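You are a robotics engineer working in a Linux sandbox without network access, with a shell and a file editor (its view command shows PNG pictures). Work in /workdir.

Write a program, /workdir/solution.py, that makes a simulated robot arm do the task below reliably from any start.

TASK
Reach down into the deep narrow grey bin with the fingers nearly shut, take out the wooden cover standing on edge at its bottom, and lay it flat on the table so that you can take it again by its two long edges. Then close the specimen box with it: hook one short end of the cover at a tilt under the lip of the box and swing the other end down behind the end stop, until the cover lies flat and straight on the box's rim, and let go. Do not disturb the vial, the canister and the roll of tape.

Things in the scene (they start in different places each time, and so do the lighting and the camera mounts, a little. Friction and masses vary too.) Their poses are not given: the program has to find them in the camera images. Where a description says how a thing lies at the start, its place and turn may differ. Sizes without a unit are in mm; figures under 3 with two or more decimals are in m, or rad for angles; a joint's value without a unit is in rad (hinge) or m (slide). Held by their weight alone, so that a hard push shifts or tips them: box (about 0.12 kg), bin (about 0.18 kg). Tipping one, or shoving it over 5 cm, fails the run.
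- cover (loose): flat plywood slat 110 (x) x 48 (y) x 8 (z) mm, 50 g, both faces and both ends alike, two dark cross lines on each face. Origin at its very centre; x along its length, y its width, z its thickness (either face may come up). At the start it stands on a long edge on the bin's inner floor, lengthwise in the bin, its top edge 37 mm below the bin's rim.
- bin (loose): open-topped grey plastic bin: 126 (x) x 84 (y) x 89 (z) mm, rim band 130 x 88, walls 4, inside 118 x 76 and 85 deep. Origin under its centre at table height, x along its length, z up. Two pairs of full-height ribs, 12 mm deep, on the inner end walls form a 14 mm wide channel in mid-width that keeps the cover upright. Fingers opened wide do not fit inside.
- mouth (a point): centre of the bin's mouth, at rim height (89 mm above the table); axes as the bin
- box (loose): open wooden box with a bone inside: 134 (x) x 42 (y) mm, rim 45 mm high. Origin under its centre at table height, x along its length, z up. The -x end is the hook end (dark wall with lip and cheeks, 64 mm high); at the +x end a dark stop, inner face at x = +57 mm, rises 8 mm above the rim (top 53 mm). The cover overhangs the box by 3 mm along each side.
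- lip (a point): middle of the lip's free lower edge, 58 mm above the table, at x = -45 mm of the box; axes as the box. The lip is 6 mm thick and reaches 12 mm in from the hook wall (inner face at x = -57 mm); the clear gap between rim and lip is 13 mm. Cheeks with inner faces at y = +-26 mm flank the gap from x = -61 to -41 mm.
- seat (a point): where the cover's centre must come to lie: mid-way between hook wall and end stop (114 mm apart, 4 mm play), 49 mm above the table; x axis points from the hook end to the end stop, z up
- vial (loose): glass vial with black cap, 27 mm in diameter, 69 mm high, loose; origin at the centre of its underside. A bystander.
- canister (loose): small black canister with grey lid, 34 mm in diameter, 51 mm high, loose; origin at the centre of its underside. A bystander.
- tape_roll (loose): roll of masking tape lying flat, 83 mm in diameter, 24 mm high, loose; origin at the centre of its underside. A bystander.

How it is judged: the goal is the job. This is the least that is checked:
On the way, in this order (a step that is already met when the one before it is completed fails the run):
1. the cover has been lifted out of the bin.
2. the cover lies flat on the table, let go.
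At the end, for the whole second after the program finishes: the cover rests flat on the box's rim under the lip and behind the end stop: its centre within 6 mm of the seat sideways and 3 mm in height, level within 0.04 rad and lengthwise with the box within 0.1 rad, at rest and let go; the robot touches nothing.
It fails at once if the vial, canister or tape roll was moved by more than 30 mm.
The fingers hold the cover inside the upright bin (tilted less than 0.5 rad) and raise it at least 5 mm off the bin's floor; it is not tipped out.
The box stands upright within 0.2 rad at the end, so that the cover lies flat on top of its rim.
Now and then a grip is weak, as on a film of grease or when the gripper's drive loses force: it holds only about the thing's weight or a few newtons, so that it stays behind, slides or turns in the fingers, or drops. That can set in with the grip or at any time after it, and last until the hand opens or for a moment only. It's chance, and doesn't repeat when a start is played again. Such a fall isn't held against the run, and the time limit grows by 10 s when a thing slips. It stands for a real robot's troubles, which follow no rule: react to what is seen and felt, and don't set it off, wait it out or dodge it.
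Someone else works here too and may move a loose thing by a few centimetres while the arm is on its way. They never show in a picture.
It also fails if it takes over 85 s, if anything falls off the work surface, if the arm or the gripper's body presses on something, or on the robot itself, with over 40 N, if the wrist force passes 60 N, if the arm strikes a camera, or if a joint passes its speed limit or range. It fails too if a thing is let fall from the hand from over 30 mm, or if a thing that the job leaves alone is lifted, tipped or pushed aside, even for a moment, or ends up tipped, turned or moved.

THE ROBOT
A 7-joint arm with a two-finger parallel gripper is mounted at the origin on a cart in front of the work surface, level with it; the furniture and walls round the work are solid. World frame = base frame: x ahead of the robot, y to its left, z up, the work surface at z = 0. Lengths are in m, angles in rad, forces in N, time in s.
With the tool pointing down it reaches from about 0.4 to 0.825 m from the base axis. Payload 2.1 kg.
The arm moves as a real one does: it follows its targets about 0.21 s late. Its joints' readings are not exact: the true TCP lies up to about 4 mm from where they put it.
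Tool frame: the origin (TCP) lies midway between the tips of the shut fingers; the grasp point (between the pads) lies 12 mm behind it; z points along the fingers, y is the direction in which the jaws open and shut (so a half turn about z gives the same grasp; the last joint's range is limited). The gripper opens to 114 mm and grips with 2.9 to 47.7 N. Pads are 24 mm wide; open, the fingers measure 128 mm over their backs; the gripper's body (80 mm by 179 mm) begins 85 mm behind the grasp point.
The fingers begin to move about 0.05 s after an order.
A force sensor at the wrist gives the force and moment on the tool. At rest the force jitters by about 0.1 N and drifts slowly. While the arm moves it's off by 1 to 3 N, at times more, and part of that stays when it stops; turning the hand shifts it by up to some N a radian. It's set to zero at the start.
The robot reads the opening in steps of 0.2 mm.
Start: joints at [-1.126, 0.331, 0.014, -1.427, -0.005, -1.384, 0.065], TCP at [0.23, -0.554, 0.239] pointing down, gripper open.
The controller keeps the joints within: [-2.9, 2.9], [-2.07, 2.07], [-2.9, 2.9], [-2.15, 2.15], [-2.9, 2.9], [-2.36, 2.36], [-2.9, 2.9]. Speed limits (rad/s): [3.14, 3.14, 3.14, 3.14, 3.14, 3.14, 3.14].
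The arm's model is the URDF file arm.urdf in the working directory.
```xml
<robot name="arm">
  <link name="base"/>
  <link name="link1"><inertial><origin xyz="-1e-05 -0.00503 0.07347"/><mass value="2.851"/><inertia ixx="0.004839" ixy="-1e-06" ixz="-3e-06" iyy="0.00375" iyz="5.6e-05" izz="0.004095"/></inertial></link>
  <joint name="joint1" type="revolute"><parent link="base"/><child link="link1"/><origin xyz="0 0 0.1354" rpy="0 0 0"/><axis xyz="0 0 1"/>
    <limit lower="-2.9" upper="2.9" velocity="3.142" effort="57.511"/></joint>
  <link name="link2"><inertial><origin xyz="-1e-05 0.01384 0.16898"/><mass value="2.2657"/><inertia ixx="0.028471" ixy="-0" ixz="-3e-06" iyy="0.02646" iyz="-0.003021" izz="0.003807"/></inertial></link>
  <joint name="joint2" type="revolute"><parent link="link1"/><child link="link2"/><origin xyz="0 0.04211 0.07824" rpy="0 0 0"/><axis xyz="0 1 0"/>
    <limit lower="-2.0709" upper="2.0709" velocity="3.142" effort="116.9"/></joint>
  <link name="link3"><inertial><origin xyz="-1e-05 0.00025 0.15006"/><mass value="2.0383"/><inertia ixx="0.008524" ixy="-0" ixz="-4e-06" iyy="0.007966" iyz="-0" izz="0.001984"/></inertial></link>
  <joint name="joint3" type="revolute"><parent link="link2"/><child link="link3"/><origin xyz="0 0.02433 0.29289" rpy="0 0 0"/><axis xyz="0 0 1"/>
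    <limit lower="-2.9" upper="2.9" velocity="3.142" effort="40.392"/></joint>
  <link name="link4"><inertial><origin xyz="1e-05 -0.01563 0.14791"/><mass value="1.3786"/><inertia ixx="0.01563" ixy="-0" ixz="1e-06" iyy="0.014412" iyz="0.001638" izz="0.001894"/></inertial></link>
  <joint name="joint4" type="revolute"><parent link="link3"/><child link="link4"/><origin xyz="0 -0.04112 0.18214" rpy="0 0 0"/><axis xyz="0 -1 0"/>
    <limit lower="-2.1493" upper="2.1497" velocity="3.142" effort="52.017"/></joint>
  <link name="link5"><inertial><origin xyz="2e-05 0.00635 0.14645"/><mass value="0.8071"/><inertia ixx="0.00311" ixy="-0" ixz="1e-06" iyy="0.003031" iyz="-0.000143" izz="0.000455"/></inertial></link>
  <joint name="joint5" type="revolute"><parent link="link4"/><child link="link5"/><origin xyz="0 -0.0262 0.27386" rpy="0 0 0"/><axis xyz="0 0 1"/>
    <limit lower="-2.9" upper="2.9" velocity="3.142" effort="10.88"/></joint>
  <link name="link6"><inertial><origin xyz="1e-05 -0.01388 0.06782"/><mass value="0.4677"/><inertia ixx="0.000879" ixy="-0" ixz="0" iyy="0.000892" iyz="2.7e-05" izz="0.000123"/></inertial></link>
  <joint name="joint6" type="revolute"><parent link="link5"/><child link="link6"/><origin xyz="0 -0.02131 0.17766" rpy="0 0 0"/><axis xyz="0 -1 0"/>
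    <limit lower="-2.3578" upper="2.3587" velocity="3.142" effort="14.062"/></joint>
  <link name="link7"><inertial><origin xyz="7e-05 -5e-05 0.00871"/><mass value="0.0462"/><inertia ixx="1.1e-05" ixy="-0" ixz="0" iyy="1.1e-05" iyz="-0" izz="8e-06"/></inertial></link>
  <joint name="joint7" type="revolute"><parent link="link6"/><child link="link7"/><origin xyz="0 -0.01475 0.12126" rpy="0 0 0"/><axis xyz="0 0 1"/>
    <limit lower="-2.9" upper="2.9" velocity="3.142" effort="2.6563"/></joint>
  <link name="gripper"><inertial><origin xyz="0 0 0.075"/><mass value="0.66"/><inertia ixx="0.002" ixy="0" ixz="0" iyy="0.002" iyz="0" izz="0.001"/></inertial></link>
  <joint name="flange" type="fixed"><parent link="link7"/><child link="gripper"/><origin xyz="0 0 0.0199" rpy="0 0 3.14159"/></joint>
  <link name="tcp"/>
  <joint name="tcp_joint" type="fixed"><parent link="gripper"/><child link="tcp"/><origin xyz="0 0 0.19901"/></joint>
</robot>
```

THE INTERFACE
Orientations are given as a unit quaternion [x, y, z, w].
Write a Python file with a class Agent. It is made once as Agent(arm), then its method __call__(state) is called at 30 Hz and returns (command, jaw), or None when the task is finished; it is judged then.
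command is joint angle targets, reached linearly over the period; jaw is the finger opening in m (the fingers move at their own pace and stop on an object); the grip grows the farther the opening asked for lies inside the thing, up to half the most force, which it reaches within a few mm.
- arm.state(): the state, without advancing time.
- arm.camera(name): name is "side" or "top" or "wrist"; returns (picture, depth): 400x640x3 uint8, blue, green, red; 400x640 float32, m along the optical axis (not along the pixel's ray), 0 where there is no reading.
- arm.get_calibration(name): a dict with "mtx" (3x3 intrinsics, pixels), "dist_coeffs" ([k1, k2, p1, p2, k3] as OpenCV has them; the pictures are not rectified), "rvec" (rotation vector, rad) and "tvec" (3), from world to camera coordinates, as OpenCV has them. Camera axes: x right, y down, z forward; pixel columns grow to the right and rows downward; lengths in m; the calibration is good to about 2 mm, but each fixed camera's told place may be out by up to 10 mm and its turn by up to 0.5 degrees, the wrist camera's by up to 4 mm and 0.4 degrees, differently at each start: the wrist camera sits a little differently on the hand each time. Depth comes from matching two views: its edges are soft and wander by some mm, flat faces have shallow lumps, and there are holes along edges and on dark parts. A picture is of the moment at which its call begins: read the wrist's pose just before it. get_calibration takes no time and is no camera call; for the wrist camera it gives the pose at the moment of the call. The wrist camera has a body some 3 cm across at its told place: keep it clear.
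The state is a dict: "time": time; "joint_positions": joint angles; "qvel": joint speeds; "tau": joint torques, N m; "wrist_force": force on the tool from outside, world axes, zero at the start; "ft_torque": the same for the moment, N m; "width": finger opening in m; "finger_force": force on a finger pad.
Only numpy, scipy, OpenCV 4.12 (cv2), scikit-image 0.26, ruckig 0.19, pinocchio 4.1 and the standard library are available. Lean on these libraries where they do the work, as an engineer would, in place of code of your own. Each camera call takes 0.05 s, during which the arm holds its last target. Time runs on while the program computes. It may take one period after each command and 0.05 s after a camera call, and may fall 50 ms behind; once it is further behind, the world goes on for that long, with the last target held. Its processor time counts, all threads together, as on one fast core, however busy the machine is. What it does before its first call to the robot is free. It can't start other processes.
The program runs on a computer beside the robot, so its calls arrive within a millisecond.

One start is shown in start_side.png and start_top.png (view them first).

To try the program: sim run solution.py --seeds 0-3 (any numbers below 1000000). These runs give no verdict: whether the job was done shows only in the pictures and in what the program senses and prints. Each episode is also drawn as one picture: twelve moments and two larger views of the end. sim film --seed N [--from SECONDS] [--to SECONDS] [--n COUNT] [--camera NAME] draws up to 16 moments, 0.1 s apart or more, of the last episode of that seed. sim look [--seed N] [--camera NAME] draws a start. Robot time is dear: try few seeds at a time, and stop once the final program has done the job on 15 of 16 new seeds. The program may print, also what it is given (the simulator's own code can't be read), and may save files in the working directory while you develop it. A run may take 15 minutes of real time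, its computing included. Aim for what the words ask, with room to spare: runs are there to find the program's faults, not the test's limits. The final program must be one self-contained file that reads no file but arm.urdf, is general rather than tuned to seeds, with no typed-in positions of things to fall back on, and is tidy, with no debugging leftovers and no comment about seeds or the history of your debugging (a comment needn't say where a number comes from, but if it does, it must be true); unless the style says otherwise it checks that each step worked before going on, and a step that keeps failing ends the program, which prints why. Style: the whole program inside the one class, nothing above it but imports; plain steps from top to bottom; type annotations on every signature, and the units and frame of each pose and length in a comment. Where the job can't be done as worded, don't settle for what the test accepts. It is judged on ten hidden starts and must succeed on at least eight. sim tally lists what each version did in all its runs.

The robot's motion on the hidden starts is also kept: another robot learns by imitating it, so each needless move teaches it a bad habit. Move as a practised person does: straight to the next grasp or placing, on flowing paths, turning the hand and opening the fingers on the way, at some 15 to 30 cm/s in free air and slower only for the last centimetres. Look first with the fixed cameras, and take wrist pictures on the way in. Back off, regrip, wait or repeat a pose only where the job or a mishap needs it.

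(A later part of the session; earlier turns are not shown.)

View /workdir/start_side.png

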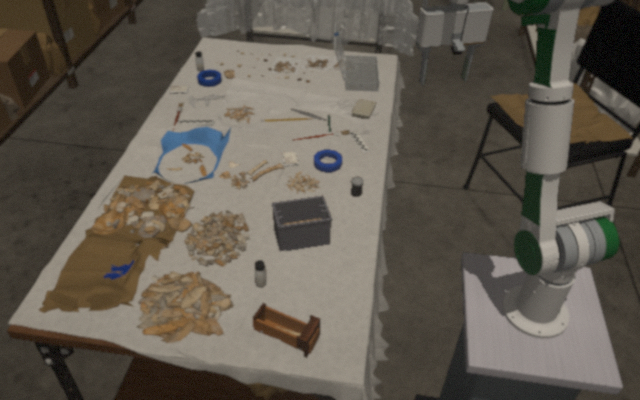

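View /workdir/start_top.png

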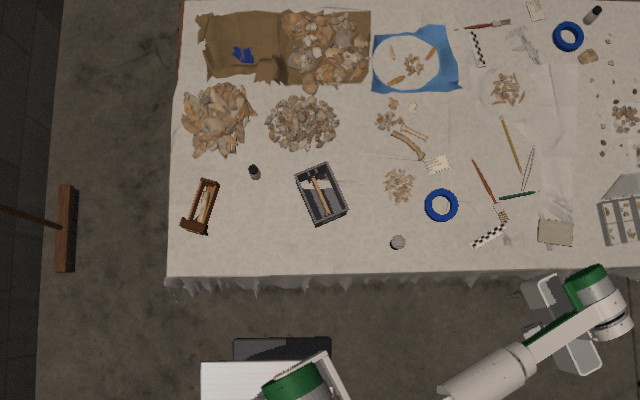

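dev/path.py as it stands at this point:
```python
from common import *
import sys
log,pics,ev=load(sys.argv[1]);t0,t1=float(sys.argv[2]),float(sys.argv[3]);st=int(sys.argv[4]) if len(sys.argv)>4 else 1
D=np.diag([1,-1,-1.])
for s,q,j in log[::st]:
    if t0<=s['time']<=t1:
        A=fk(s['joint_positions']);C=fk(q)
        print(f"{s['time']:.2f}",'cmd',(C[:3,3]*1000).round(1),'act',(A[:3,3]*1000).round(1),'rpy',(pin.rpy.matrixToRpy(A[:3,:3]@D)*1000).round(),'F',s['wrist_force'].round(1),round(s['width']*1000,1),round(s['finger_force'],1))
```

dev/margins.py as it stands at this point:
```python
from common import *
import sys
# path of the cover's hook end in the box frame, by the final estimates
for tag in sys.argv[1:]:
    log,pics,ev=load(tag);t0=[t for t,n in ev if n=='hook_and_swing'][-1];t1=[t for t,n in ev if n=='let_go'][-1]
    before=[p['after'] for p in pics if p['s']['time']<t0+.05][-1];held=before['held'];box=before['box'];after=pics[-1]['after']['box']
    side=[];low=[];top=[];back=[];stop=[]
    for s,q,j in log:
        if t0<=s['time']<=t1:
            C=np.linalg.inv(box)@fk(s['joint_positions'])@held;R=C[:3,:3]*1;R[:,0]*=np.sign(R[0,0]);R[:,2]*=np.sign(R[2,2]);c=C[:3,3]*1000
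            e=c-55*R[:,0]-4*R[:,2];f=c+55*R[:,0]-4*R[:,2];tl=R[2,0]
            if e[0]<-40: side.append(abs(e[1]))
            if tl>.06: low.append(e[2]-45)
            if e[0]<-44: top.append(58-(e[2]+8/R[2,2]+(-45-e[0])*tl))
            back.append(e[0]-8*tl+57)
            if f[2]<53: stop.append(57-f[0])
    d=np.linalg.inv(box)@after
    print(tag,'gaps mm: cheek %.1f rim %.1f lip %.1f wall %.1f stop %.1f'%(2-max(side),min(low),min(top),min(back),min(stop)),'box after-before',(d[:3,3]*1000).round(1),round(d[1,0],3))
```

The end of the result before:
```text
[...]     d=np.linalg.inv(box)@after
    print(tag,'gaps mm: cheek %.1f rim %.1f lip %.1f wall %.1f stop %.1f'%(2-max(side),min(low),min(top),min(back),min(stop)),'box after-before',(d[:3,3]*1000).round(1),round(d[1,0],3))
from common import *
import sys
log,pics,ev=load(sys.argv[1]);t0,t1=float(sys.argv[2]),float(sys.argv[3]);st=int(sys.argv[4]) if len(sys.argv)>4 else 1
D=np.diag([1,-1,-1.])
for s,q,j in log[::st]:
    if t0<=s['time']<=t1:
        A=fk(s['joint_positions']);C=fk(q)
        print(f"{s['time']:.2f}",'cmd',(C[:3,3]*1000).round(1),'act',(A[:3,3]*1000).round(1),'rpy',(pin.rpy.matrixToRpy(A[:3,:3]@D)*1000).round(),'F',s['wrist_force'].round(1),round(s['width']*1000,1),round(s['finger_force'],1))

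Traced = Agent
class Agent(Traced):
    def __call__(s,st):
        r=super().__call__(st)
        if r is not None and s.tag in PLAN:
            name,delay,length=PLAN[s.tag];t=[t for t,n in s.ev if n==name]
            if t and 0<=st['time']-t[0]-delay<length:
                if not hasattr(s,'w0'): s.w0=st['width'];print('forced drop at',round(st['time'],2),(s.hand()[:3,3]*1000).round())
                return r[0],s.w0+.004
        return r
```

```bash
cd /workdir && cat dev/common.py && cat > dev/t6.py <<'E'
from common import *
import sys
for tag in '33801 12377 85368 55919 93463 84294 88082'.split():
    log,pics,ev=load(tag)
    print(tag,ev)
    F=np.array([s['wrist_force'] for s,q,j in log]);t=np.array([s['time'] for s,q,j in log])
    jaw=np.array([j for s,q,j in log])
    for i in range(1,len(jaw)):
        if jaw[i]<jaw[i-1]-.009 and jaw[i]<.04 and jaw[i-1]<.07:
            print('  close at',t[i].round(2),'Fz before',F[i-24:i+6:2,2].round(1))
    p=[p for p in pics if p['n']=='wrist'][3]
    print('  mount',p['mount'][:3,3].round(4),'min depth',[round(float(np.percentile(p['z'][p['z']>0],.1)),3) for p in pics if p['n']=='wrist'][:12])
E
python3 dev/t6.py
```

```text
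import pickle,glob,cv2,numpy as np, pinocchio as pin
np.set_printoptions(precision=4,suppress=True,linewidth=170)
m=pin.buildModelFromUrdf('/workdir/arm.urdf');dd=m.createData();fid=m.getFrameId('tcp')
def fk(q): pin.framesForwardKinematics(m,dd,q); return dd.oMf[fid].homogeneous.copy()
def camT(c):
    T=np.eye(4);R=cv2.Rodrigues(c['rvec'])[0];T[:3,:3]=R.T;T[:3,3]=-R.T@c['tvec'];return T
def cloud(z,c,T):
    u,v=np.meshgrid(np.arange(640.),np.arange(400.))
    n=cv2.undistortPoints(np.stack([u,v],-1).reshape(-1,1,2),c['mtx'],c['dist_coeffs']).reshape(400,640,2)
    P=np.dstack([n*z[...,None],z]);return P@T[:3,:3].T+T[:3,3]
def tile(ims,n):
    ims=list(ims)
    while len(ims)%n: ims.append(np.zeros_like(ims[0]))
    return np.vstack([np.hstack(ims[i:i+n]) for i in range(0,len(ims),n)])
def col(z,a,b): return cv2.applyColorMap((np.clip((z-a)/(b-a),0,1)*255).astype(np.uint8),cv2.COLORMAP_TURBO)

def load(tag):
    log,n,ev=pickle.load(open(f'/workdir/data/r{tag}.pkl','rb'))
    return log,sum((pickle.load(open(f'/workdir/data/r{tag}_{k:03d}.pkl','rb')) for k in range(0,n,25)),[]),ev
33801 [(0.0, 'take_cover'), (4.1, 'lay_down'), (4.1, 'lift'), (5.5, 'recover'), (6.7, 'take_cover'), (6.7, 'recover'), (7.7, 'take_cover'), (7.7, 'recover'), (8.3, 'take_cover'), (8.3, 'recover'), (9.0, 'take_cover')]
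  close at 3.81 Fz before [-0.2  0.   0.9 -1.   0.5 -0.2 -0.2 -0.4 -1.5 -1.7 -0.4 -0.5 -0.5 -0.1 -0.4]
  mount [ 0.0851 -0.018  -0.1792] min depth [0.082, 0.082, 0.081, 0.082, 0.083, 0.083, 0.083, 0.083, 0.083, 0.083, 0.083, 0.083]
12377 [(0.0, 'take_cover'), (5.9, 'lay_down'), (5.9, 'lift'), (7.5, 'recover'), (8.8, 'take_cover'), (11.0, 'carry_to_box'), (11.0, 'lift'), (13.9, 'hook_and_swing'), (15.9, 'let_go')]
  close at 5.62 Fz before [ 0.4 -0.   0.5  0.   0.8  0.1 -0.5 -0.6 -0.  -0.9 -0.2  0.  -0.1 -0.1  0.1]
  close at 10.72 Fz before [ 0.2 -0.2  0.   0.1  0.9  0.9  0.3  0.2  1.  -0.7 -0.5 -0.3  0.1 -0.1  0.2]
  mount [ 0.0846 -0.0142 -0.1798] min depth [0.075, 0.075, 0.075, 0.075, 0.075, 0.075, 0.075, 0.075, 0.076, 0.075, 0.075, 0.075]
85368 [(0.0, 'take_cover'), (4.0, 'lay_down'), (4.0, 'lift'), (5.7, 'recover'), (7.0, 'take_cover'), (9.1, 'carry_to_box'), (9.1, 'lift'), (12.1, 'hook_and_swing'), (13.9, 'let_go')]
  close at 3.77 Fz before [ 0.3 -0.2  0.6 -0.3  0.5  0.2  0.   0.1  0.2 -0.  -0.1  0.1  0.1  0.4  0.4]
  close at 8.85 Fz before [ 0.5  1.2  0.7  0.4 -0.4 -0.1 -0.3  0.3 -1.3 -0.3 -1.  -0.4  0.2 -0.1  0. ]
  mount [ 0.086  -0.0169 -0.1803] min depth [0.078, 0.077, 0.078, 0.081, 0.082, 0.08, 0.08, 0.08, 0.08, 0.078, 0.078, 0.078]
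55919 [(0.0, 'take_cover'), (5.3, 'lay_down'), (5.3, 'lift'), (7.1, 'recover'), (8.4, 'take_cover'), (10.6, 'carry_to_box'), (10.6, 'lift'), (12.5, 'hook_and_swing'), (14.4, 'let_go')]
  close at 5.04 Fz before [-0.9 -0.1 -0.2 -0.6  0.3 -0.1 -0.6 -0.4 -1.  -1.5 -1.1 -0.8 -0.8 -0.5 -0.6]
  close at 10.34 Fz before [ 0.1  0.8  0.4  0.5  0.6 -0.4  0.4 -0.9 -0.9 -0.8 -0.7 -0.6 -0.7 -0.9 -0.7]
  mount [ 0.0828 -0.0169 -0.1786] min depth [0.073, 0.073, 0.073, 0.073, 0.073, 0.073, 0.073, 0.073, 0.073, 0.073, 0.073, 0.073]
93463 [(0.0, 'take_cover'), (4.2, 'lay_down'), (4.2, 'lift'), (8.9, 'take_cover'), (10.2, 'carry_to_box'), (10.2, 'lift'), (12.0, 'recover'), (13.2, 'take_cover'), (15.5, 'carry_to_box'), (15.5, 'lift'), (15.9, 'recover'), (16.9, 'take_cover'), (18.3, 'carry_to_box'), (18.3, 'lift'), (18.7, 'recover'), (19.7, 'take_cover'), (21.1, 'carry_to_box'), (21.1, 'lift'), (23.3, 'hook_and_swing'), (25.2, 'let_go')]
  close at 3.88 Fz before [-0.5  0.1  0.3  0.6  0.4 -0.4 -0.4 -0.1 -0.1 -0.2  0.2  0.2 -0.2 -0.1 -0.1]
  close at 9.89 Fz before [ 0.4  0.7  0.5  0.4  0.6  0.2  0.4  0.7  0.4  0.2  0.1 -0.1  0.3  0.2  0.7]
  close at 15.19 Fz before [-0.9  0.4  1.9  0.8  0.1 -0.6 -0.  -0.6 -0.5 -0.3 -0.4 -0.4 -0.3 -0.   0.7]
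  close at 18.01 Fz before [ 0.1  0.4  0.5  0.7 -0.   0.1  0.4  0.5  0.1  0.8 -0.3 -0.3  0.   0.2  0.8]
  close at 20.88 Fz before [-0.2  0.3  0.4  0.4  0.6  0.6  0.7  0.2  0.4  0.4 -0.3  0.2  0.1 -0.   0.1]
  mount [ 0.0821 -0.017  -0.1815] min depth [0.072, 0.072, 0.072, 0.072, 0.072, 0.072, 0.072, 0.072, 0.072, 0.072, 0.072, 0.072]
84294 [(0.0, 'take_cover'), (5.4, 'lay_down'), (5.4, 'lift'), (10.0, 'take_cover'), (11.2, 'carry_to_box'), (11.2, 'lift'), (13.3, 'recover'), (14.5, 'take_cover'), (17.0, 'carry_to_box'), (17.0, 'lift'), (19.3, 'hook_and_swing'), (21.2, 'let_go')]
  close at 5.15 Fz before [ 1.1  0.9  0.9 -0.4  0.3 -0.4 -0.  -1.3 -0.8 -0.5 -0.6 -0.2  0.4  0.4  0.2]
  close at 10.97 Fz before [-0.1  0.2 -0.5 -0.1  0.1 -0.   0.4  0.1 -0.  -0.4 -0.3  0.   0.1  0.4 -0.1]
  close at 16.74 Fz before [-0.5 -0.6  0.1  1.  -0.4 -0.3  0.5  0.6 -0.2 -0.7 -0.8 -0.2  0.1  0.6  0.3]
  mount [ 0.0804 -0.0174 -0.1813] min depth [0.069, 0.069, 0.069, 0.069, 0.069, 0.069, 0.069, 0.069, 0.069, 0.069, 0.069, 0.069]
88082 [(0.0, 'take_cover'), (4.0, 'lay_down'), (4.0, 'lift'), (9.2, 'take_cover'), (10.4, 'carry_to_box'), (10.4, 'lift'), (12.5, 'hook_and_swing'), (13.8, 'recover')]
  close at 3.77 Fz before [ 0.2 -0.6 -0.3  0.4  1.5 -0.3  0.6  0.7 -0.3 -0.6 -0.1 -0.3  0.2 -0.2 -0.2]
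  close at 10.12 Fz before [ 0.6 -0.6 -0.1 -0.   0.5 -0.4 -0.3  0.9 -0.2  0.4 -0.6  0.1  0.6  0.4  0.2]
  mount [ 0.083  -0.0179 -0.1782] min depth [0.078, 0.077, 0.076, 0.079, 0.079, 0.079, 0.079, 0.08, 0.08, 0.08, 0.08, 0.08]
```

```bash
cd /workdir && python3 dev/path.py 93463 9.6 10.7 && python3 dev/path.py 93463 14.9 16.0 && python3 dev/path.py 93463 17.8 18.8;  python3 dev/margins.py 12377 85368 55919 93463 84294
```

```text
9.62 cmd [440.6 -39.7  -2. ] act [440.2 -39.3  11.8] rpy [  -1.    1. -869.] F [ 1.1 -0.4  0.4] 65.9 0.0
9.66 cmd [440.6 -39.7  -2.2] act [440.2 -39.4   9.2] rpy [  -1.    1. -869.] F [ 0.9 -0.4  0.5] 65.9 0.0
9.69 cmd [440.6 -39.7  -2.2] act [440.1 -39.4   6.8] rpy [  -1.    1. -869.] F [ 0.7 -0.6  0.2] 65.9 0.0
9.72 cmd [440.6 -39.7  -2.2] act [440.1 -39.4   4.7] rpy [  -1.    1. -869.] F [ 0.4 -0.1  0.1] 65.9 0.0
9.76 cmd [440.6 -39.7  -2.2] act [440.1 -39.4   3. ] rpy [  -1.    1. -869.] F [ 0.3 -0.4  0.1] 65.9 0.0
9.79 cmd [440.6 -39.7  -2.2] act [440.1 -39.4   1.6] rpy [  -1.    1. -869.] F [ 0.8 -0.8  0.1] 65.9 0.0
9.82 cmd [440.6 -39.7  -2.2] act [440.2 -39.4   0.6] rpy [  -1.    1. -869.] F [ 0.8 -0.8 -0.1] 65.9 0.0
9.86 cmd [440.6 -39.7  -2.2] act [440.2 -39.4  -0.2] rpy [  -1.    1. -869.] F [ 0.4 -0.5  0.3] 65.9 0.0
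9.89 cmd [440.6 -39.7  -2.2] act [440.3 -39.4  -0.7] rpy [  -1.    1. -869.] F [ 0.1 -0.6  0.3] 65.9 0.0
9.93 cmd [440.6 -39.7  -2.2] act [440.4 -39.4  -1.1] rpy [  -1.    1. -869.] F [ 0.6 -0.2  0.2] 65.9 0.0
9.96 cmd [440.6 -39.7  -2.2] act [440.5 -39.4  -1.4] rpy [  -0.    1. -869.] F [ 0.5 -0.5  0.2] 65.5 0.0
9.99 cmd [440.6 -39.7  -2.2] act [440.4 -39.5  -1.6] rpy [  -1.    1. -869.] F [ 0.8 -0.5  1. ] 63.1 0.4
10.03 cmd [440.6 -39.7  -2.2] act [439.4 -39.7  -1.7] rpy [  -3.    3. -866.] F [-0.  -1.   0.7] 59.6 0.2
10.06 cmd [440.6 -39.7  -2.2] act [438.3 -40.1  -1.8] rpy [  -5.    4. -865.] F [-1.1 -1.   1.7] 55.7 1.1
10.09 cmd [440.6 -39.7  -2.2] act [438.1 -40.8  -1.8] rpy [  -6.    4. -873.] F [-1.2 -0.9  2.8] 51.5 1.6
10.12 cmd [440.6 -39.7  -2.2] act [437.7 -41.5  -1.8] rpy [  -6.    4. -875.] F [-2.  -0.1  5.2] 47.8 26.3
10.16 cmd [440.6 -39.7  -2.1] act [437.8 -41.6  -1.9] rpy [  -5.    4. -877.] F [-2.2  0.3  6.2] 47.8 25.7
10.19 cmd [440.6 -39.7  -1.9] act [437.8 -41.5  -1.9] rpy [  -6.    4. -876.] F [-2.8 -0.9  6.4] 47.8 25.5
10.22 cmd [440.6 -39.7  -1.2] act [437.8 -41.6  -1.9] rpy [  -5.    4. -877.] F [-2.5  0.5  7. ] 47.8 25.4
10.26 cmd [440.6 -39.7   0.2] act [437.8 -41.6  -1.9] rpy [  -6.    4. -876.] F [-2.9 -0.4  7. ] 47.8 25.4
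10.29 cmd [440.6 -39.7   2.5] act [437.8 -41.6  -1.9] rpy [  -5.    4. -876.] F [-3.  -0.2  7. ] 47.8 25.4
10.32 cmd [440.6 -39.7   5.7] act [437.8 -41.6  -1.9] rpy [  -5.    4. -876.] F [-2.8 -0.4  6.8] 47.8 25.4
10.36 cmd [440.6 -39.7  10. ] act [437.8 -41.5  -1.8] rpy [  -5.    4. -876.] F [-2.5 -0.6  2.9] 47.8 24.3
10.39 cmd [440.6 -39.7  15.1] act [438.8 -41.4  -1.6] rpy [  -3.    2. -875.] F [ 0.  -0.2 -2. ] 47.8 23.9
10.43 cmd [440.6 -39.7  21. ] act [440.8 -40.6  -0.6] rpy [   1.   -1. -872.] F [ 0.2 -0.4 -1.5] 47.8 23.8
10.46 cmd [440.6 -39.7  27.3] act [442.5 -39.7   1. ] rpy [   5.   -4. -870.] F [ 1.9 -1.1 -1.6] 47.8 23.8
10.49 cmd [440.6 -39.7  33.9] act [442.3 -38.7   3.5] rpy [   4.   -2. -869.] F [-0.1  0.3 -1.3] 47.8 23.8
10.53 cmd [440.6 -39.7  40.6] act [442.1 -39.1   6.6] rpy [   3.   -2. -869.] F [-0.1 -0.2 -2.3] 47.8 23.8
10.56 cmd [440.6 -39.7  47.3] act [441.8 -39.7  10.3] rpy [   3.   -1. -870.] F [ 1.2 -0.2 -2. ] 47.8 23.8
10.59 cmd [440.6 -39.7  53.9] act [441.6 -40.4  14.7] rpy [   2.   -1. -871.] F [-0.  -0.5 -1.8] 47.8 23.8
10.62 cmd [440.6 -39.7  60.6] act [441.5 -40.8  19.5] rpy [   1.   -1. -872.] F [ 0.  -1.9 -1.3] 47.8 23.8
10.66 cmd [440.6 -39.7  67.3] act [441.4 -40.4  24.6] rpy [   1.   -1. -872.] F [ 0.1 -0.3 -0.9] 47.8 23.8
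10.69 cmd [440.6 -39.7  73.9] act [441.4 -40.1  30.1] rpy [   1.   -1. -872.] F [ 0.  -1.1 -0.7] 47.8 23.8
14.93 cmd [521.5  56.8  -2.6] act [521.4  56.9  12.9] rpy [  -0.    1. -555.] F [ 1.4 -0.5 -0.5] 65.9 0.0
14.96 cmd [521.5  56.8  -2.6] act [521.3  56.9   9.6] rpy [  -0.    1. -554.] F [ 0.7 -0.4 -0.4] 65.9 0.0
14.99 cmd [521.5  56.8  -2.6] act [521.3  56.8   6.7] rpy [  -1.    1. -554.] F [ 0.4 -0.2 -0.3] 65.9 0.0
15.03 cmd [521.5  56.8  -2.6] act [521.2  56.8   4.5] rpy [  -1.    1. -554.] F [ 1.2 -1.  -0.5] 65.9 0.0
15.06 cmd [521.5  56.8  -2.6] act [521.2  56.8   2.7] rpy [  -1.    1. -554.] F [ 0.8 -0.8 -0.4] 65.9 0.0
15.09 cmd [521.5  56.8  -2.6] act [521.3  56.8   1.4] rpy [  -0.    1. -554.] F [ 0.6 -1.  -0.7] 65.9 0.0
15.12 cmd [521.5  56.8  -2.6] act [521.4  56.8   0.4] rpy [  -0.    1. -554.] F [ 1.3 -0.3 -0.4] 65.9 0.0
15.16 cmd [521.5  56.8  -2.6] act [521.5  56.8  -0.3] rpy [  -0.    0. -554.] F [ 1.1 -0.6 -0.7] 65.9 0.0
15.19 cmd [521.5  56.8  -2.6] act [521.5  56.8  -0.8] rpy [  -0.    0. -554.] F [ 1.2 -0.5 -0.3] 65.9 0.0
15.22 cmd [521.5  56.8  -2.6] act [521.6  56.8  -1.2] rpy [   0.   -0. -554.] F [ 1.  -0.5 -0.1] 65.9 0.0
15.26 cmd [521.5  56.8  -2.6] act [521.6  56.8  -1.5] rpy [   0.   -0. -554.] F [ 1.3 -0.6 -0. ] 65.5 0.0
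15.29 cmd [521.5  56.8  -2.6] act [521.7  56.8  -1.7] rpy [   0.   -0. -554.] F [ 1.  -0.4 -0.1] 63.1 0.0
15.32 cmd [521.5  56.8  -2.6] act [521.4  56.5  -1.8] rpy [  -1.    0. -554.] F [ 0.8 -1.   0.7] 59.6 0.5
15.36 cmd [521.5  56.8  -2.6] act [521.1  55.9  -1.9] rpy [  -2.    0. -555.] F [ 0.1 -1.9  1.8] 55.7 0.9
15.39 cmd [521.5  56.8  -2.6] act [521.   54.8  -1.9] rpy [  -3.    0. -562.] F [-0.2 -2.5  3.4] 51.5 2.1
15.43 cmd [521.5  56.8  -2.6] act [520.7  53.7  -2. ] rpy [  -3.    1. -564.] F [-1.3 -1.5  6.7] 47.8 25.7
15.46 cmd [521.5  56.8  -2.5] act [520.8  53.7  -2. ] rpy [  -2.    1. -566.] F [-1.4  0.2  4.2] 47.8 25.7
15.49 cmd [521.5  56.8  -2.3] act [520.7  53.8  -2. ] rpy [  -4.    0. -562.] F [-1.6 -1.7  4.3] 47.8 24.1
15.53 cmd [521.5  56.8  -1.6] act [521.1  54.1  -2. ] rpy [  -4.   -1. -558.] F [-1.  -1.9  4.1] 47.8 24.0
15.56 cmd [521.5  56.8  -0.2] act [521.1  54.2  -2. ] rpy [  -4.   -1. -558.] F [-1.  -1.8  3.8] 47.8 24.4
15.59 cmd [521.5  56.8   2.1] act [521.2  54.2  -2. ] rpy [  -3.   -1. -559.] F [-1.1 -1.5  4.5] 47.8 24.7
15.62 cmd [521.5  56.8   5.3] act [522.2  54.8  -1.9] rpy [  -0.   -2. -556.] F [ 0.2 -1.2  3.7] 47.8 15.3
15.66 cmd [521.5  56.8   9.6] act [523.5  56.1  -1.8] rpy [   4.   -4. -554.] F [ 1.3 -1.1  3.2] 48.0 6.2
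15.69 cmd [521.5  56.8  14.7] act [523.9  56.9  -1.6] rpy [   5.   -5. -553.] F [ 0.5 -0.7  0.2] 48.0 1.6
15.72 cmd [521.5  56.8  20.6] act [523.7  57.4  -1.1] rpy [   6.   -4. -553.] F [ 1.1 -0.8 -0.6] 48.0 1.3
15.76 cmd [521.5  56.8  26.9] act [523.3  57.6   0.4] rpy [   5.   -3. -553.] F [ 1.1 -0.3 -0.8] 48.0 1.3
15.79 cmd [521.5  56.8  33.6] act [523.1  57.7   2.8] rpy [   4.   -3. -553.] F [ 0.5 -0.7 -0.5] 48.0 1.2
15.82 cmd [521.5  56.8  40.2] act [522.9  57.7   5.9] rpy [   3.   -2. -553.] F [ 0.5 -0.8 -1.3] 45.9 0.0
15.86 cmd [522.6  57.6  40.2] act [522.6  57.6   9.7] rpy [   2.   -1. -553.] F [ 1.4 -1.3 -0.7] 41.9 0.0
15.89 cmd [522.6  57.6  40.2] act [522.3  57.6  14.2] rpy [   2.    0. -553.] F [ 1.  -1.2 -0.4] 40.1 0.0
15.93 cmd [522.6  57.6  40.2] act [522.3  57.5  19.1] rpy [   1.    0. -553.] F [ 1.4 -1.4 -0.1] 38.9 0.0
15.96 cmd [522.6  57.6  40.2] act [522.2  57.5  23.8] rpy [   1.    1. -553.] F [ 1.2 -0.6 -0.6] 38.4 0.0
15.99 cmd [522.6  57.6  40.2] act [522.6  57.7  27.7] rpy [   2.    0. -553.] F [ 0.7 -1.1 -0. ] 38.2 0.0
17.81 cmd [523.6  58.   -2.3] act [522.8  56.8   5.1] rpy [  -1.    1. -550.] F [ 1.1 -0.6  0.8] 65.9 0.0
17.84 cmd [523.6  58.   -2.3] act [522.9  56.8   3.3] rpy [  -2.    1. -550.] F [ 0.5 -1.   0.2] 65.9 0.0
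17.88 cmd [523.6  58.   -2.3] act [522.9  56.8   1.9] rpy [  -2.    1. -550.] F [ 0.5 -0.5 -0.3] 65.9 0.0
17.91 cmd [523.6  58.   -2.3] act [523.   56.8   0.7] rpy [  -1.    1. -550.] F [ 0.9  0.2 -0.3] 65.9 0.0
17.94 cmd [523.6  58.   -2.3] act [523.1  56.9  -0.1] rpy [  -1.    1. -550.] F [ 1.1 -0.2 -0.3] 65.9 0.0
17.98 cmd [523.6  58.   -2.3] act [523.2  56.9  -0.7] rpy [  -1.    1. -550.] F [ 1.1 -0.4 -0.1] 65.9 0.0
18.01 cmd [523.6  58.   -2.3] act [523.4  56.9  -1.1] rpy [  -1.    0. -549.] F [ 1.2 -0.6  0. ] 65.9 0.0
18.04 cmd [523.6  58.   -2.3] act [523.5  56.9  -1.5] rpy [  -1.    0. -549.] F [ 1.  -0.8  0.3] 65.9 0.0
18.07 cmd [523.6  58.   -2.3] act [523.5  56.9  -1.7] rpy [  -1.    0. -549.] F [ 1.  -0.7  0.2] 65.5 0.0
18.11 cmd [523.6  58.   -2.3] act [523.5  56.9  -1.8] rpy [  -1.    0. -549.] F [ 1.8 -0.9  0.7] 63.1 0.3
18.14 cmd [523.6  58.   -2.3] act [522.8  56.7  -1.9] rpy [  -3.    2. -547.] F [ 1.2 -0.8  0.8] 59.6 0.2
18.18 cmd [523.6  58.   -2.3] act [522.1  56.2  -1.9] rpy [  -4.    3. -547.] F [ 0.3 -2.1  1.6] 55.7 0.7
18.21 cmd [523.6  58.   -2.3] act [522.   55.4  -2. ] rpy [  -5.    3. -555.] F [-0.7 -2.3  1.6] 51.5 1.0
18.24 cmd [523.6  58.   -2.3] act [522.   54.6  -2. ] rpy [  -5.    3. -558.] F [-0.1 -2.2  4.7] 47.8 25.4
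18.27 cmd [523.6  58.   -2.3] act [522.   54.5  -2. ] rpy [  -4.    3. -559.] F [-1.  -0.8  3.3] 47.8 25.0
18.31 cmd [523.6  58.   -2. ] act [522.   54.7  -2. ] rpy [  -5.    2. -556.] F [-1.6 -2.4  2.9] 47.8 24.1
18.34 cmd [523.6  58.   -1.3] act [522.2  54.9  -2. ] rpy [  -5.    2. -553.] F [-0.8 -2.2  3.4] 47.8 24.1
18.38 cmd [523.6  58.    0. ] act [522.3  54.9  -2. ] rpy [  -5.    1. -553.] F [-1.1 -2.2  3.6] 47.8 24.1
18.41 cmd [523.6  58.    2.3] act [522.3  54.9  -2. ] rpy [  -5.    1. -553.] F [-1.4 -2.2  4. ] 47.8 24.1
18.44 cmd [523.6  58.    5.5] act [523.1  55.3  -2. ] rpy [  -3.    0. -551.] F [-0.2 -1.6  4.5] 47.8 20.3
18.48 cmd [523.6  58.    9.8] act [525.2  56.8  -1.8] rpy [   3.   -4. -547.] F [ 0.9 -0.6  2.9] 48.0 7.0
18.51 cmd [523.6  58.   15. ] act [526.5  58.3  -1.5] rpy [   7.   -6. -545.] F [ 2.5 -0.3 -0.7] 48.0 2.2
18.54 cmd [523.6  58.   20.8] act [525.7  59.1  -0.7] rpy [   5.   -4. -544.] F [ 0.8 -0.4 -0.4] 48.0 2.0
18.57 cmd [523.6  58.   27.2] act [524.7  59.7   0.8] rpy [   3.   -2. -543.] F [ 0.1 -0.8 -1.2] 48.0 1.9
18.61 cmd [523.6  58.   33.8] act [524.   59.9   3.1] rpy [   2.   -0. -543.] F [ 0.7 -0.1 -0.7] 48.0 1.9
18.64 cmd [523.6  58.   40.4] act [523.7  59.5   6.2] rpy [   1.    0. -543.] F [ 1.  -0.4 -0.6] 45.2 0.0
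18.68 cmd [523.4  59.2  40.4] act [523.4  59.2  10.1] rpy [   0.    1. -544.] F [ 0.2  0.1 -0.7] 41.5 0.0
18.71 cmd [523.4  59.2  40.4] act [523.3  59.   14.5] rpy [  -0.    2. -545.] F [ 1.2 -0.3 -0.6] 39.8 0.0
18.74 cmd [523.4  59.2  40.4] act [523.7  58.7  19.4] rpy [   0.    1. -546.] F [ 0.9 -0.5 -0.2] 38.9 0.0
18.77 cmd [523.4  59.2  40.4] act [524.5  58.6  24.2] rpy [   1.   -0. -546.] F [ 1.2 -0.8 -0.3] 38.4 0.0
12377 gaps mm: cheek 0.5 rim 0.7 lip 1.5 wall 1.2 stop 0.2 box after-before [ 0.5 -0.1  0.2] -0.0
85368 gaps mm: cheek 0.2 rim 1.0 lip 1.6 wall 1.5 stop 1.1 box after-before [-0.2 -0.   0.1] 0.003
55919 gaps mm: cheek 1.5 rim 0.7 lip 1.7 wall 1.6 stop 1.5 box after-before [-0.1  0.1 -0.1] -0.0
93463 gaps mm: cheek 0.1 rim 0.6 lip 1.6 wall 1.6 stop 0.7 box after-before [0.1 0.1 0. ] 0.003
84294 gaps mm: cheek 1.8 rim 0.6 lip 1.7 wall 1.4 stop 2.0 box after-before [-1.6 -0.5  0.1] -0.002
```

```bash
cd /workdir && cat > dev/ins.py <<'E'
from common import *
import sys
for tag in sys.argv[1:]:
    log,pics,ev=load(tag);t0=[t for t,n in ev if n=='hook_and_swing'][-1];t1=[t for t,n in ev if n=='let_go'][-1]
    print(tag,t0,t1)
    before=[p['after'] for p in pics if p['s']['time']<t0+.05][-1];held=before['held'];box=before['box']
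    def end(T,held=held,box=box):
        C=np.linalg.inv(box)@T@held;R=C[:3,:3]*1;R[:,0]*=np.sign(R[0,0]);R[:,2]*=np.sign(R[2,2]);c=C[:3,3]*1000
        return np.r_[c-55*R[:,0]-4*R[:,2],R[1,0]*1000,R[2,0]*1000].round(1)
    for p in pics:
        if t0-1.5<=p['s']['time']<=t1+.1 and p['after']['held'] is not None:
            d=np.linalg.inv(box)@p['after']['box'];print('  pic',round(p['s']['time'],2),'box',(d[:3,3]*1000).round(1),round(d[1,0]*1000),'end',end(fk(p['s']['joint_positions']),p['after']['held'],p['after']['box']))
    for s,q,j in log[::3]:
        if t0-.6<=s['time']<=t1: print(f"{s['time']:.2f}",'cmd',end(fk(q)),'act',end(fk(s['joint_positions'])),s['wrist_force'].round(1))
E
python3 dev/ins.py 85368 93463 12377
```

```text
85368 12.1 13.9
  pic 10.72 box [-0.2 -0.5 -0.6] 2 end [  -5.1 -118.1  112.5   71.7   76.9]
  pic 11.08 box [-0.3 -0.3 -0.5] 4 end [-25.8 -50.7 110.5  23.  124.1]
  pic 11.43 box [-0.4 -0.3 -0.5] 2 end [-29.5  -4.6 105.4   4.8 137.8]
  pic 11.78 box [0. 0. 0.] 0 end [-26.6  -1.1  83.8  -0.7 142.2]
  pic 12.07 box [0. 0. 0.] 0 end [-26.5  -0.6  64.9  -0.7 144.4]
  pic 13.12 box [-0.4  0.3 -0.1] 3 end [-54.5   0.1  46.6  -2.4 141.2]
  pic 13.37 box [-0.3  0.3  0. ] 3 end [-54.8   0.2  46.4  -3.6  94.1]
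11.55 cmd [-26.6  -0.3  84.9   0.4 139.1] act [-28.1  -2.1  98.9   1.4 133.8] [-0.1  0.5 -0.4]
11.65 cmd [-26.5  -0.3  76.7   0.1 144.5] act [-26.8  -1.1  93.6  -0.3 136. ] [ 0.2  0.2 -0.6]
11.75 cmd [-26.5  -0.3  68.7   0.1 144.6] act [-26.7  -1.1  86.4  -1.1 138.6] [ 0.6  0.9 -0. ]
11.90 cmd [-26.3  -0.1  60.8  -0.2 145.7] act [-26.9  -1.   75.3  -0.9 141.4] [-0.3  0.4 -0.1]
12.00 cmd [-26.1   0.   53.1  -0.5 146.7] act [-26.6  -0.8  69.3  -0.7 143.4] [0.1 0.1 0.1]
12.15 cmd [-26.3   0.   47.6  -0.4 147.3] act [-26.4  -0.4  59.1  -0.7 145.1] [ 0.5  1.2 -1. ]
12.25 cmd [-29.8   0.   46.8  -0.  149.4] act [-26.4  -0.3  53.6  -0.6 145.8] [ 0.7  0.4 -1. ]
12.35 cmd [-34.8  -0.   46.8   0.  149.4] act [-26.7  -0.6  50.7  -1.8 148.3] [ 0.4  0.4 -0.1]
12.45 cmd [-39.8  -0.   46.8   0.  149.4] act [-28.9  -1.6  48.2  -3.3 148.5] [ 0.4  0.2 -0.5]
12.55 cmd [-44.8  -0.   46.8   0.  149.4] act [-33.3  -0.9  47.2  -2.2 148.7] [ 0.4 -0.1 -0.9]
12.65 cmd [-49.8  -0.   46.8   0.  149.4] act [-38.1  -0.3  47.1  -1.  149.2] [ 0.1  0.2 -0.1]
12.75 cmd [-54.   -0.   46.8   0.  149.4] act [-43.1   0.1  47.1  -0.2 149.6] [ 0.8  0.8 -0.3]
12.85 cmd [-54.7  -0.   46.8   0.  148.2] act [-48.    0.1  47.1   0.1 149.8] [-0.   1.3  0. ]
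12.95 cmd [-54.8  -0.   46.6   0.  132.8] act [-51.9   0.7  47.2   1.6 149.4] [ 0.1 -0.1 -0.5]
13.05 cmd [-55.   -0.   46.4   0.  108.1] act [-52.9   0.9  47.1   2.  146.9] [ 0.6  0.7 -0.2]
13.20 cmd [-55.1   0.   46.2   0.8  82.6] act [-54.4   0.5  46.8   1.7 125.1] [ 0.2  0.4 -0.8]
13.30 cmd [-55.2   0.   46.    3.8  55. ] act [-54.2   0.1  46.6   0.7 108.6] [-0.2  1.1 -0.3]
13.45 cmd [-55.2   0.   45.8   4.2  30.8] act [-54.3   0.2  46.1   3.1  76.6] [-0.3  0.5 -0.6]
13.55 cmd [-55.   -0.   45.5   5.3  10.3] act [-54.2  -0.4  45.9   3.1  57. ] [-0.2  0.7 -0.7]
13.65 cmd [-55.   -0.   45.4   5.3   1. ] act [-54.2  -0.5  45.7   3.9  37.4] [ 0.6  0.5 -0.3]
13.75 cmd [-55.   -0.   45.4   5.3   0.9] act [-54.2  -0.5  45.4   4.2  20.1] [ 0.3  0.5 -1.1]
13.85 cmd [-55.   -0.   45.4   5.3   0.9] act [-54.1  -1.1  45.3   2.8   9.4] [ 0.3 -0.7 -0.8]
93463 23.3 25.2
  pic 22.05 box [-0.4  0.  -0.3] 1 end [ -52.9  -56.7   96.8 -191.1   11.5]
  pic 22.33 box [-0.2  0.1 -0.6] 2 end [ -42.1  -33.8  110.6 -111.8   67.8]
  pic 22.68 box [-0.2  0.1 -0.5] 2 end [-28.9  -2.4 104.5  -7.9 141.6]
  pic 23.03 box [0. 0. 0.] 0 end [-26.5  -1.1  82.9   2.9 148. ]
  pic 23.32 box [0. 0. 0.] 0 end [-26.3  -0.4  64.5   2.  149.9]
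  pic 24.37 box [0.1 0.2 0.2] 6 end [-55.5   0.3  47.1  -5.2 132.7]
  pic 24.62 box [0.2 0.3 0.2] 6 end [-54.4   0.4  46.8  -5.8  88.6]
22.83 cmd [-26.2   0.   81.7   3.6 150.6] act [-27.6  -0.8  95.7   4.3 148.6] [ 0.7 -1.  -0.4]
22.93 cmd [-26.2   0.   73.7   3.1 150.1] act [-26.9  -1.   89.8   4.2 149.7] [ 1.2 -0.9 -0.7]
23.03 cmd [-26.2   0.   65.7   3.1 150.1] act [-26.5  -1.1  82.9   3.1 149.5] [ 1.3 -0.2  0. ]
23.18 cmd [-26.    0.   58.1   0.8 150.8] act [-26.5  -0.9  72.8   2.8 149. ] [ 1.1  0.  -0.7]
23.28 cmd [-26.    0.   50.6   0.2 151. ] act [-26.3  -0.5  66.7   2.4 149.8] [ 1.5 -0.1 -0.1]
23.43 cmd [-27.    0.   47.    0.1 150.2] act [-26.4  -0.3  56.8   1.1 149.9] [ 1.2 -0.3 -0.4]
23.53 cmd [-31.4  -0.   46.8   0.  149.4] act [-26.4  -0.2  52.1   0.6 150.2] [ 1.2 -0.2 -1.1]
23.63 cmd [-36.4  -0.   46.8   0.  149.4] act [-27.1  -0.5  49.9  -1.  151.4] [ 1.6 -0.5 -0.8]
23.73 cmd [-41.4  -0.   46.8   0.  149.4] act [-30.3  -1.6  47.6  -2.8 149.4] [ 1.6 -1.2  0.1]
23.83 cmd [-46.4  -0.   46.8   0.  149.4] act [-34.8  -0.9  47.   -1.9 149.2] [ 1.9 -0.6  0.2]
23.93 cmd [-51.4  -0.   46.8   0.  149.4] act [-39.7  -0.3  47.   -0.9 149.6] [ 1.1 -1.1 -1.1]
24.03 cmd [-54.5  -0.   46.8   0.  149.4] act [-44.7   0.1  47.1  -0.2 149.8] [ 1.9 -0.1 -0.2]
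24.13 cmd [-54.7   0.   46.8  -0.  145.3] act [-49.5   0.4  47.2   0.6 149.7] [ 1.4 -0.5 -0.4]
24.23 cmd [-54.9   0.   46.6  -0.  124.7] act [-52.6   1.7  47.1   3.3 149.2] [ 0.8 -0.1 -0.5]
24.33 cmd [-55.1   0.   46.4  -0.   99.8] act [-53.8   0.3  47.    1.3 142.8] [ 0.6 -0.6 -0.9]
24.48 cmd [-54.7  -0.1  46.    2.6  77.1] act [-54.2   0.3  46.9   0.9 120.2] [ 1.7 -0.6 -1.2]
24.58 cmd [-54.1  -0.2  45.6   6.4  55.5] act [-54.2   0.2  46.6   0.8 103.1] [ 1.   0.2 -0.8]
24.73 cmd [-54.7  -0.2  45.4   6.9  31.9] act [-53.6  -0.1  45.8   3.8  75.4] [ 1.8 -0.2 -0.6]
24.83 cmd [-55.2  -0.2  45.2   7.4  12.4] act [-53.5  -0.5  45.5   4.8  57.7] [ 1.3 -0.9 -0.6]
24.93 cmd [-55.2  -0.2  45.1   7.4   8.3] act [-54.   -0.5  45.3   5.9  38.6] [ 1.1 -1.1 -0.6]
25.03 cmd [-55.2  -0.2  45.1   7.4   8.3] act [-54.1  -0.8  45.    5.7  23.2] [ 1.3 -1.  -0.8]
25.13 cmd [-55.2  -0.2  45.1   7.4   8.3] act [-54.1  -1.3  45.    5.4  15. ] [ 1.9 -0.7 -0.5]
12377 13.9 15.9
  pic 12.58 box [ 0.7 -1.1 -0.2] 0 end [ 13.7 100.7 112.6  23.4  77.9]
  pic 12.83 box [ 0.2 -0.6 -0.2] -1 end [ -8.3  43.4 110.7   5.8 118.7]
  pic 13.18 box [ 0.  -0.2 -0.1] 0 end [-26.7   1.5 105.6  -6.5 145.8]
  pic 13.59 box [-0.  0.  0.] 0 end [-25.6   1.3  83.    2.3 147.9]
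  pic 13.88 box [-0.  0.  0.] 0 end [-26.2   0.1  64.8   0.1 147.7]
  pic 14.93 box [ 0.5  0.2 -0. ] 2 end [-56.1  -0.7  46.8  -4.7 134.3]
  pic 15.18 box [ 0.1  0.1 -0.2] 4 end [-55.2  -0.2  46.3  -5.1  93.9]
13.32 cmd [-25.9  -0.4  87.4  -0.7 148.1] act [-25.7   1.4  97.5   0.1 145.9] [ 0.7  3.4 -0.8]
13.43 cmd [-26.   -0.1  79.5   0.2 148.3] act [-23.7   3.5  93.1   5.2 147. ] [ 0.8  3.9 -0.4]
13.53 cmd [-26.   -0.1  71.5   0.2 148.3] act [-24.9   2.   87.6   4.  146.7] [ 0.5  3.  -0.9]
13.68 cmd [-26.   -0.1  63.5   0.2 148.3] act [-26.1   0.8  77.2   1.1 146.8] [ 0.6  2.9 -0.4]
13.78 cmd [-26.    0.   55.6   0.1 148.3] act [-26.4   0.3  71.3   0.3 147.2] [ 0.9  2.9 -0.3]
13.88 cmd [-26.    0.   48.8   0.1 148.4] act [-26.2   0.1  64.8   0.1 147.7] [ 0.8  3.  -0.1]
14.03 cmd [-28.2   0.   46.8   0.  149.2] act [-26.3   0.2  55.2   0.  147.5] [ 0.2  2.9 -0.7]
14.12 cmd [-33.1   0.   46.8  -0.  149.4] act [-26.6   0.2  51.3   0.3 148.7] [ 0.6  3.4 -0.5]
14.22 cmd [-38.1   0.   46.8  -0.  149.4] act [-28.2   0.3  49.1   1.3 149.7] [0.4 3.2 0.7]
14.32 cmd [-43.1   0.   46.8  -0.  149.4] act [-31.9   0.7  47.5   1.7 149. ] [ 0.1  3.5 -0.1]
14.43 cmd [-48.1   0.   46.8  -0.  149.4] act [-36.5   0.3  47.1   1.  149.3] [ 0.7  3.3 -0.6]
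14.53 cmd [-52.9   0.   46.8  -0.  149.4] act [-41.4   0.1  47.1   0.5 149.7] [ 0.1  3.7 -0.5]
14.62 cmd [-54.7   0.   46.8  -0.  149.3] act [-46.4  -0.1  47.1   0.  149.8] [ 0.6  3.7 -0.2]
14.72 cmd [-54.8   0.   46.7  -0.  140. ] act [-50.8  -0.3  47.1  -0.7 149.6] [ 0.2  3.2 -0.2]
14.82 cmd [-55.    0.   46.5  -0.  116.4] act [-52.7  -1.5  47.1  -3.  148.9] [ 0.8  2.4 -0.3]
14.93 cmd [-55.1   0.   46.3   0.   91.6] act [-54.7  -0.6  46.7  -2.6 137.9] [-0.2  3.1 -0.4]
15.07 cmd [-54.1   0.   45.9   1.6  69.5] act [-54.5  -0.5  46.5  -1.5 114.2] [ 0.7  3.  -0.1]
15.18 cmd [-53.9   0.   45.6   2.1  45.2] act [-54.2  -0.4  46.3  -0.7  96.2] [ 0.4  3.  -0.7]
15.32 cmd [-54.3  -0.1  45.5   3.9  19.4] act [-53.3   0.1  45.8   1.5  68.3] [ 0.6  3.1 -1. ]
15.43 cmd [-54.4  -0.2  45.4   4.4   3.6] act [-53.4   0.2  45.6   2.4  48.8] [0.7 2.7 0.2]
15.53 cmd [-54.4  -0.2  45.4   4.4   2.3] act [-53.5   0.2  45.4   3.5  28.6] [ 0.3  3.5 -0.5]
15.62 cmd [-54.4  -0.2  45.4   4.4   2.3] act [-53.4   0.4  45.2   5.2  14.6] [ 0.2  3.1 -0.9]
15.72 cmd [-54.4  -0.2  45.4   4.4   2.3] act [-53.2   0.9  45.2   6.6   7.8] [ 0.6  3.7 -0.8]
15.82 cmd [-54.4  -0.2  45.4   4.4   2.3] act [-53.9   0.3  45.3   5.5   4.5] [ 0.4  3.5 -1. ]
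```

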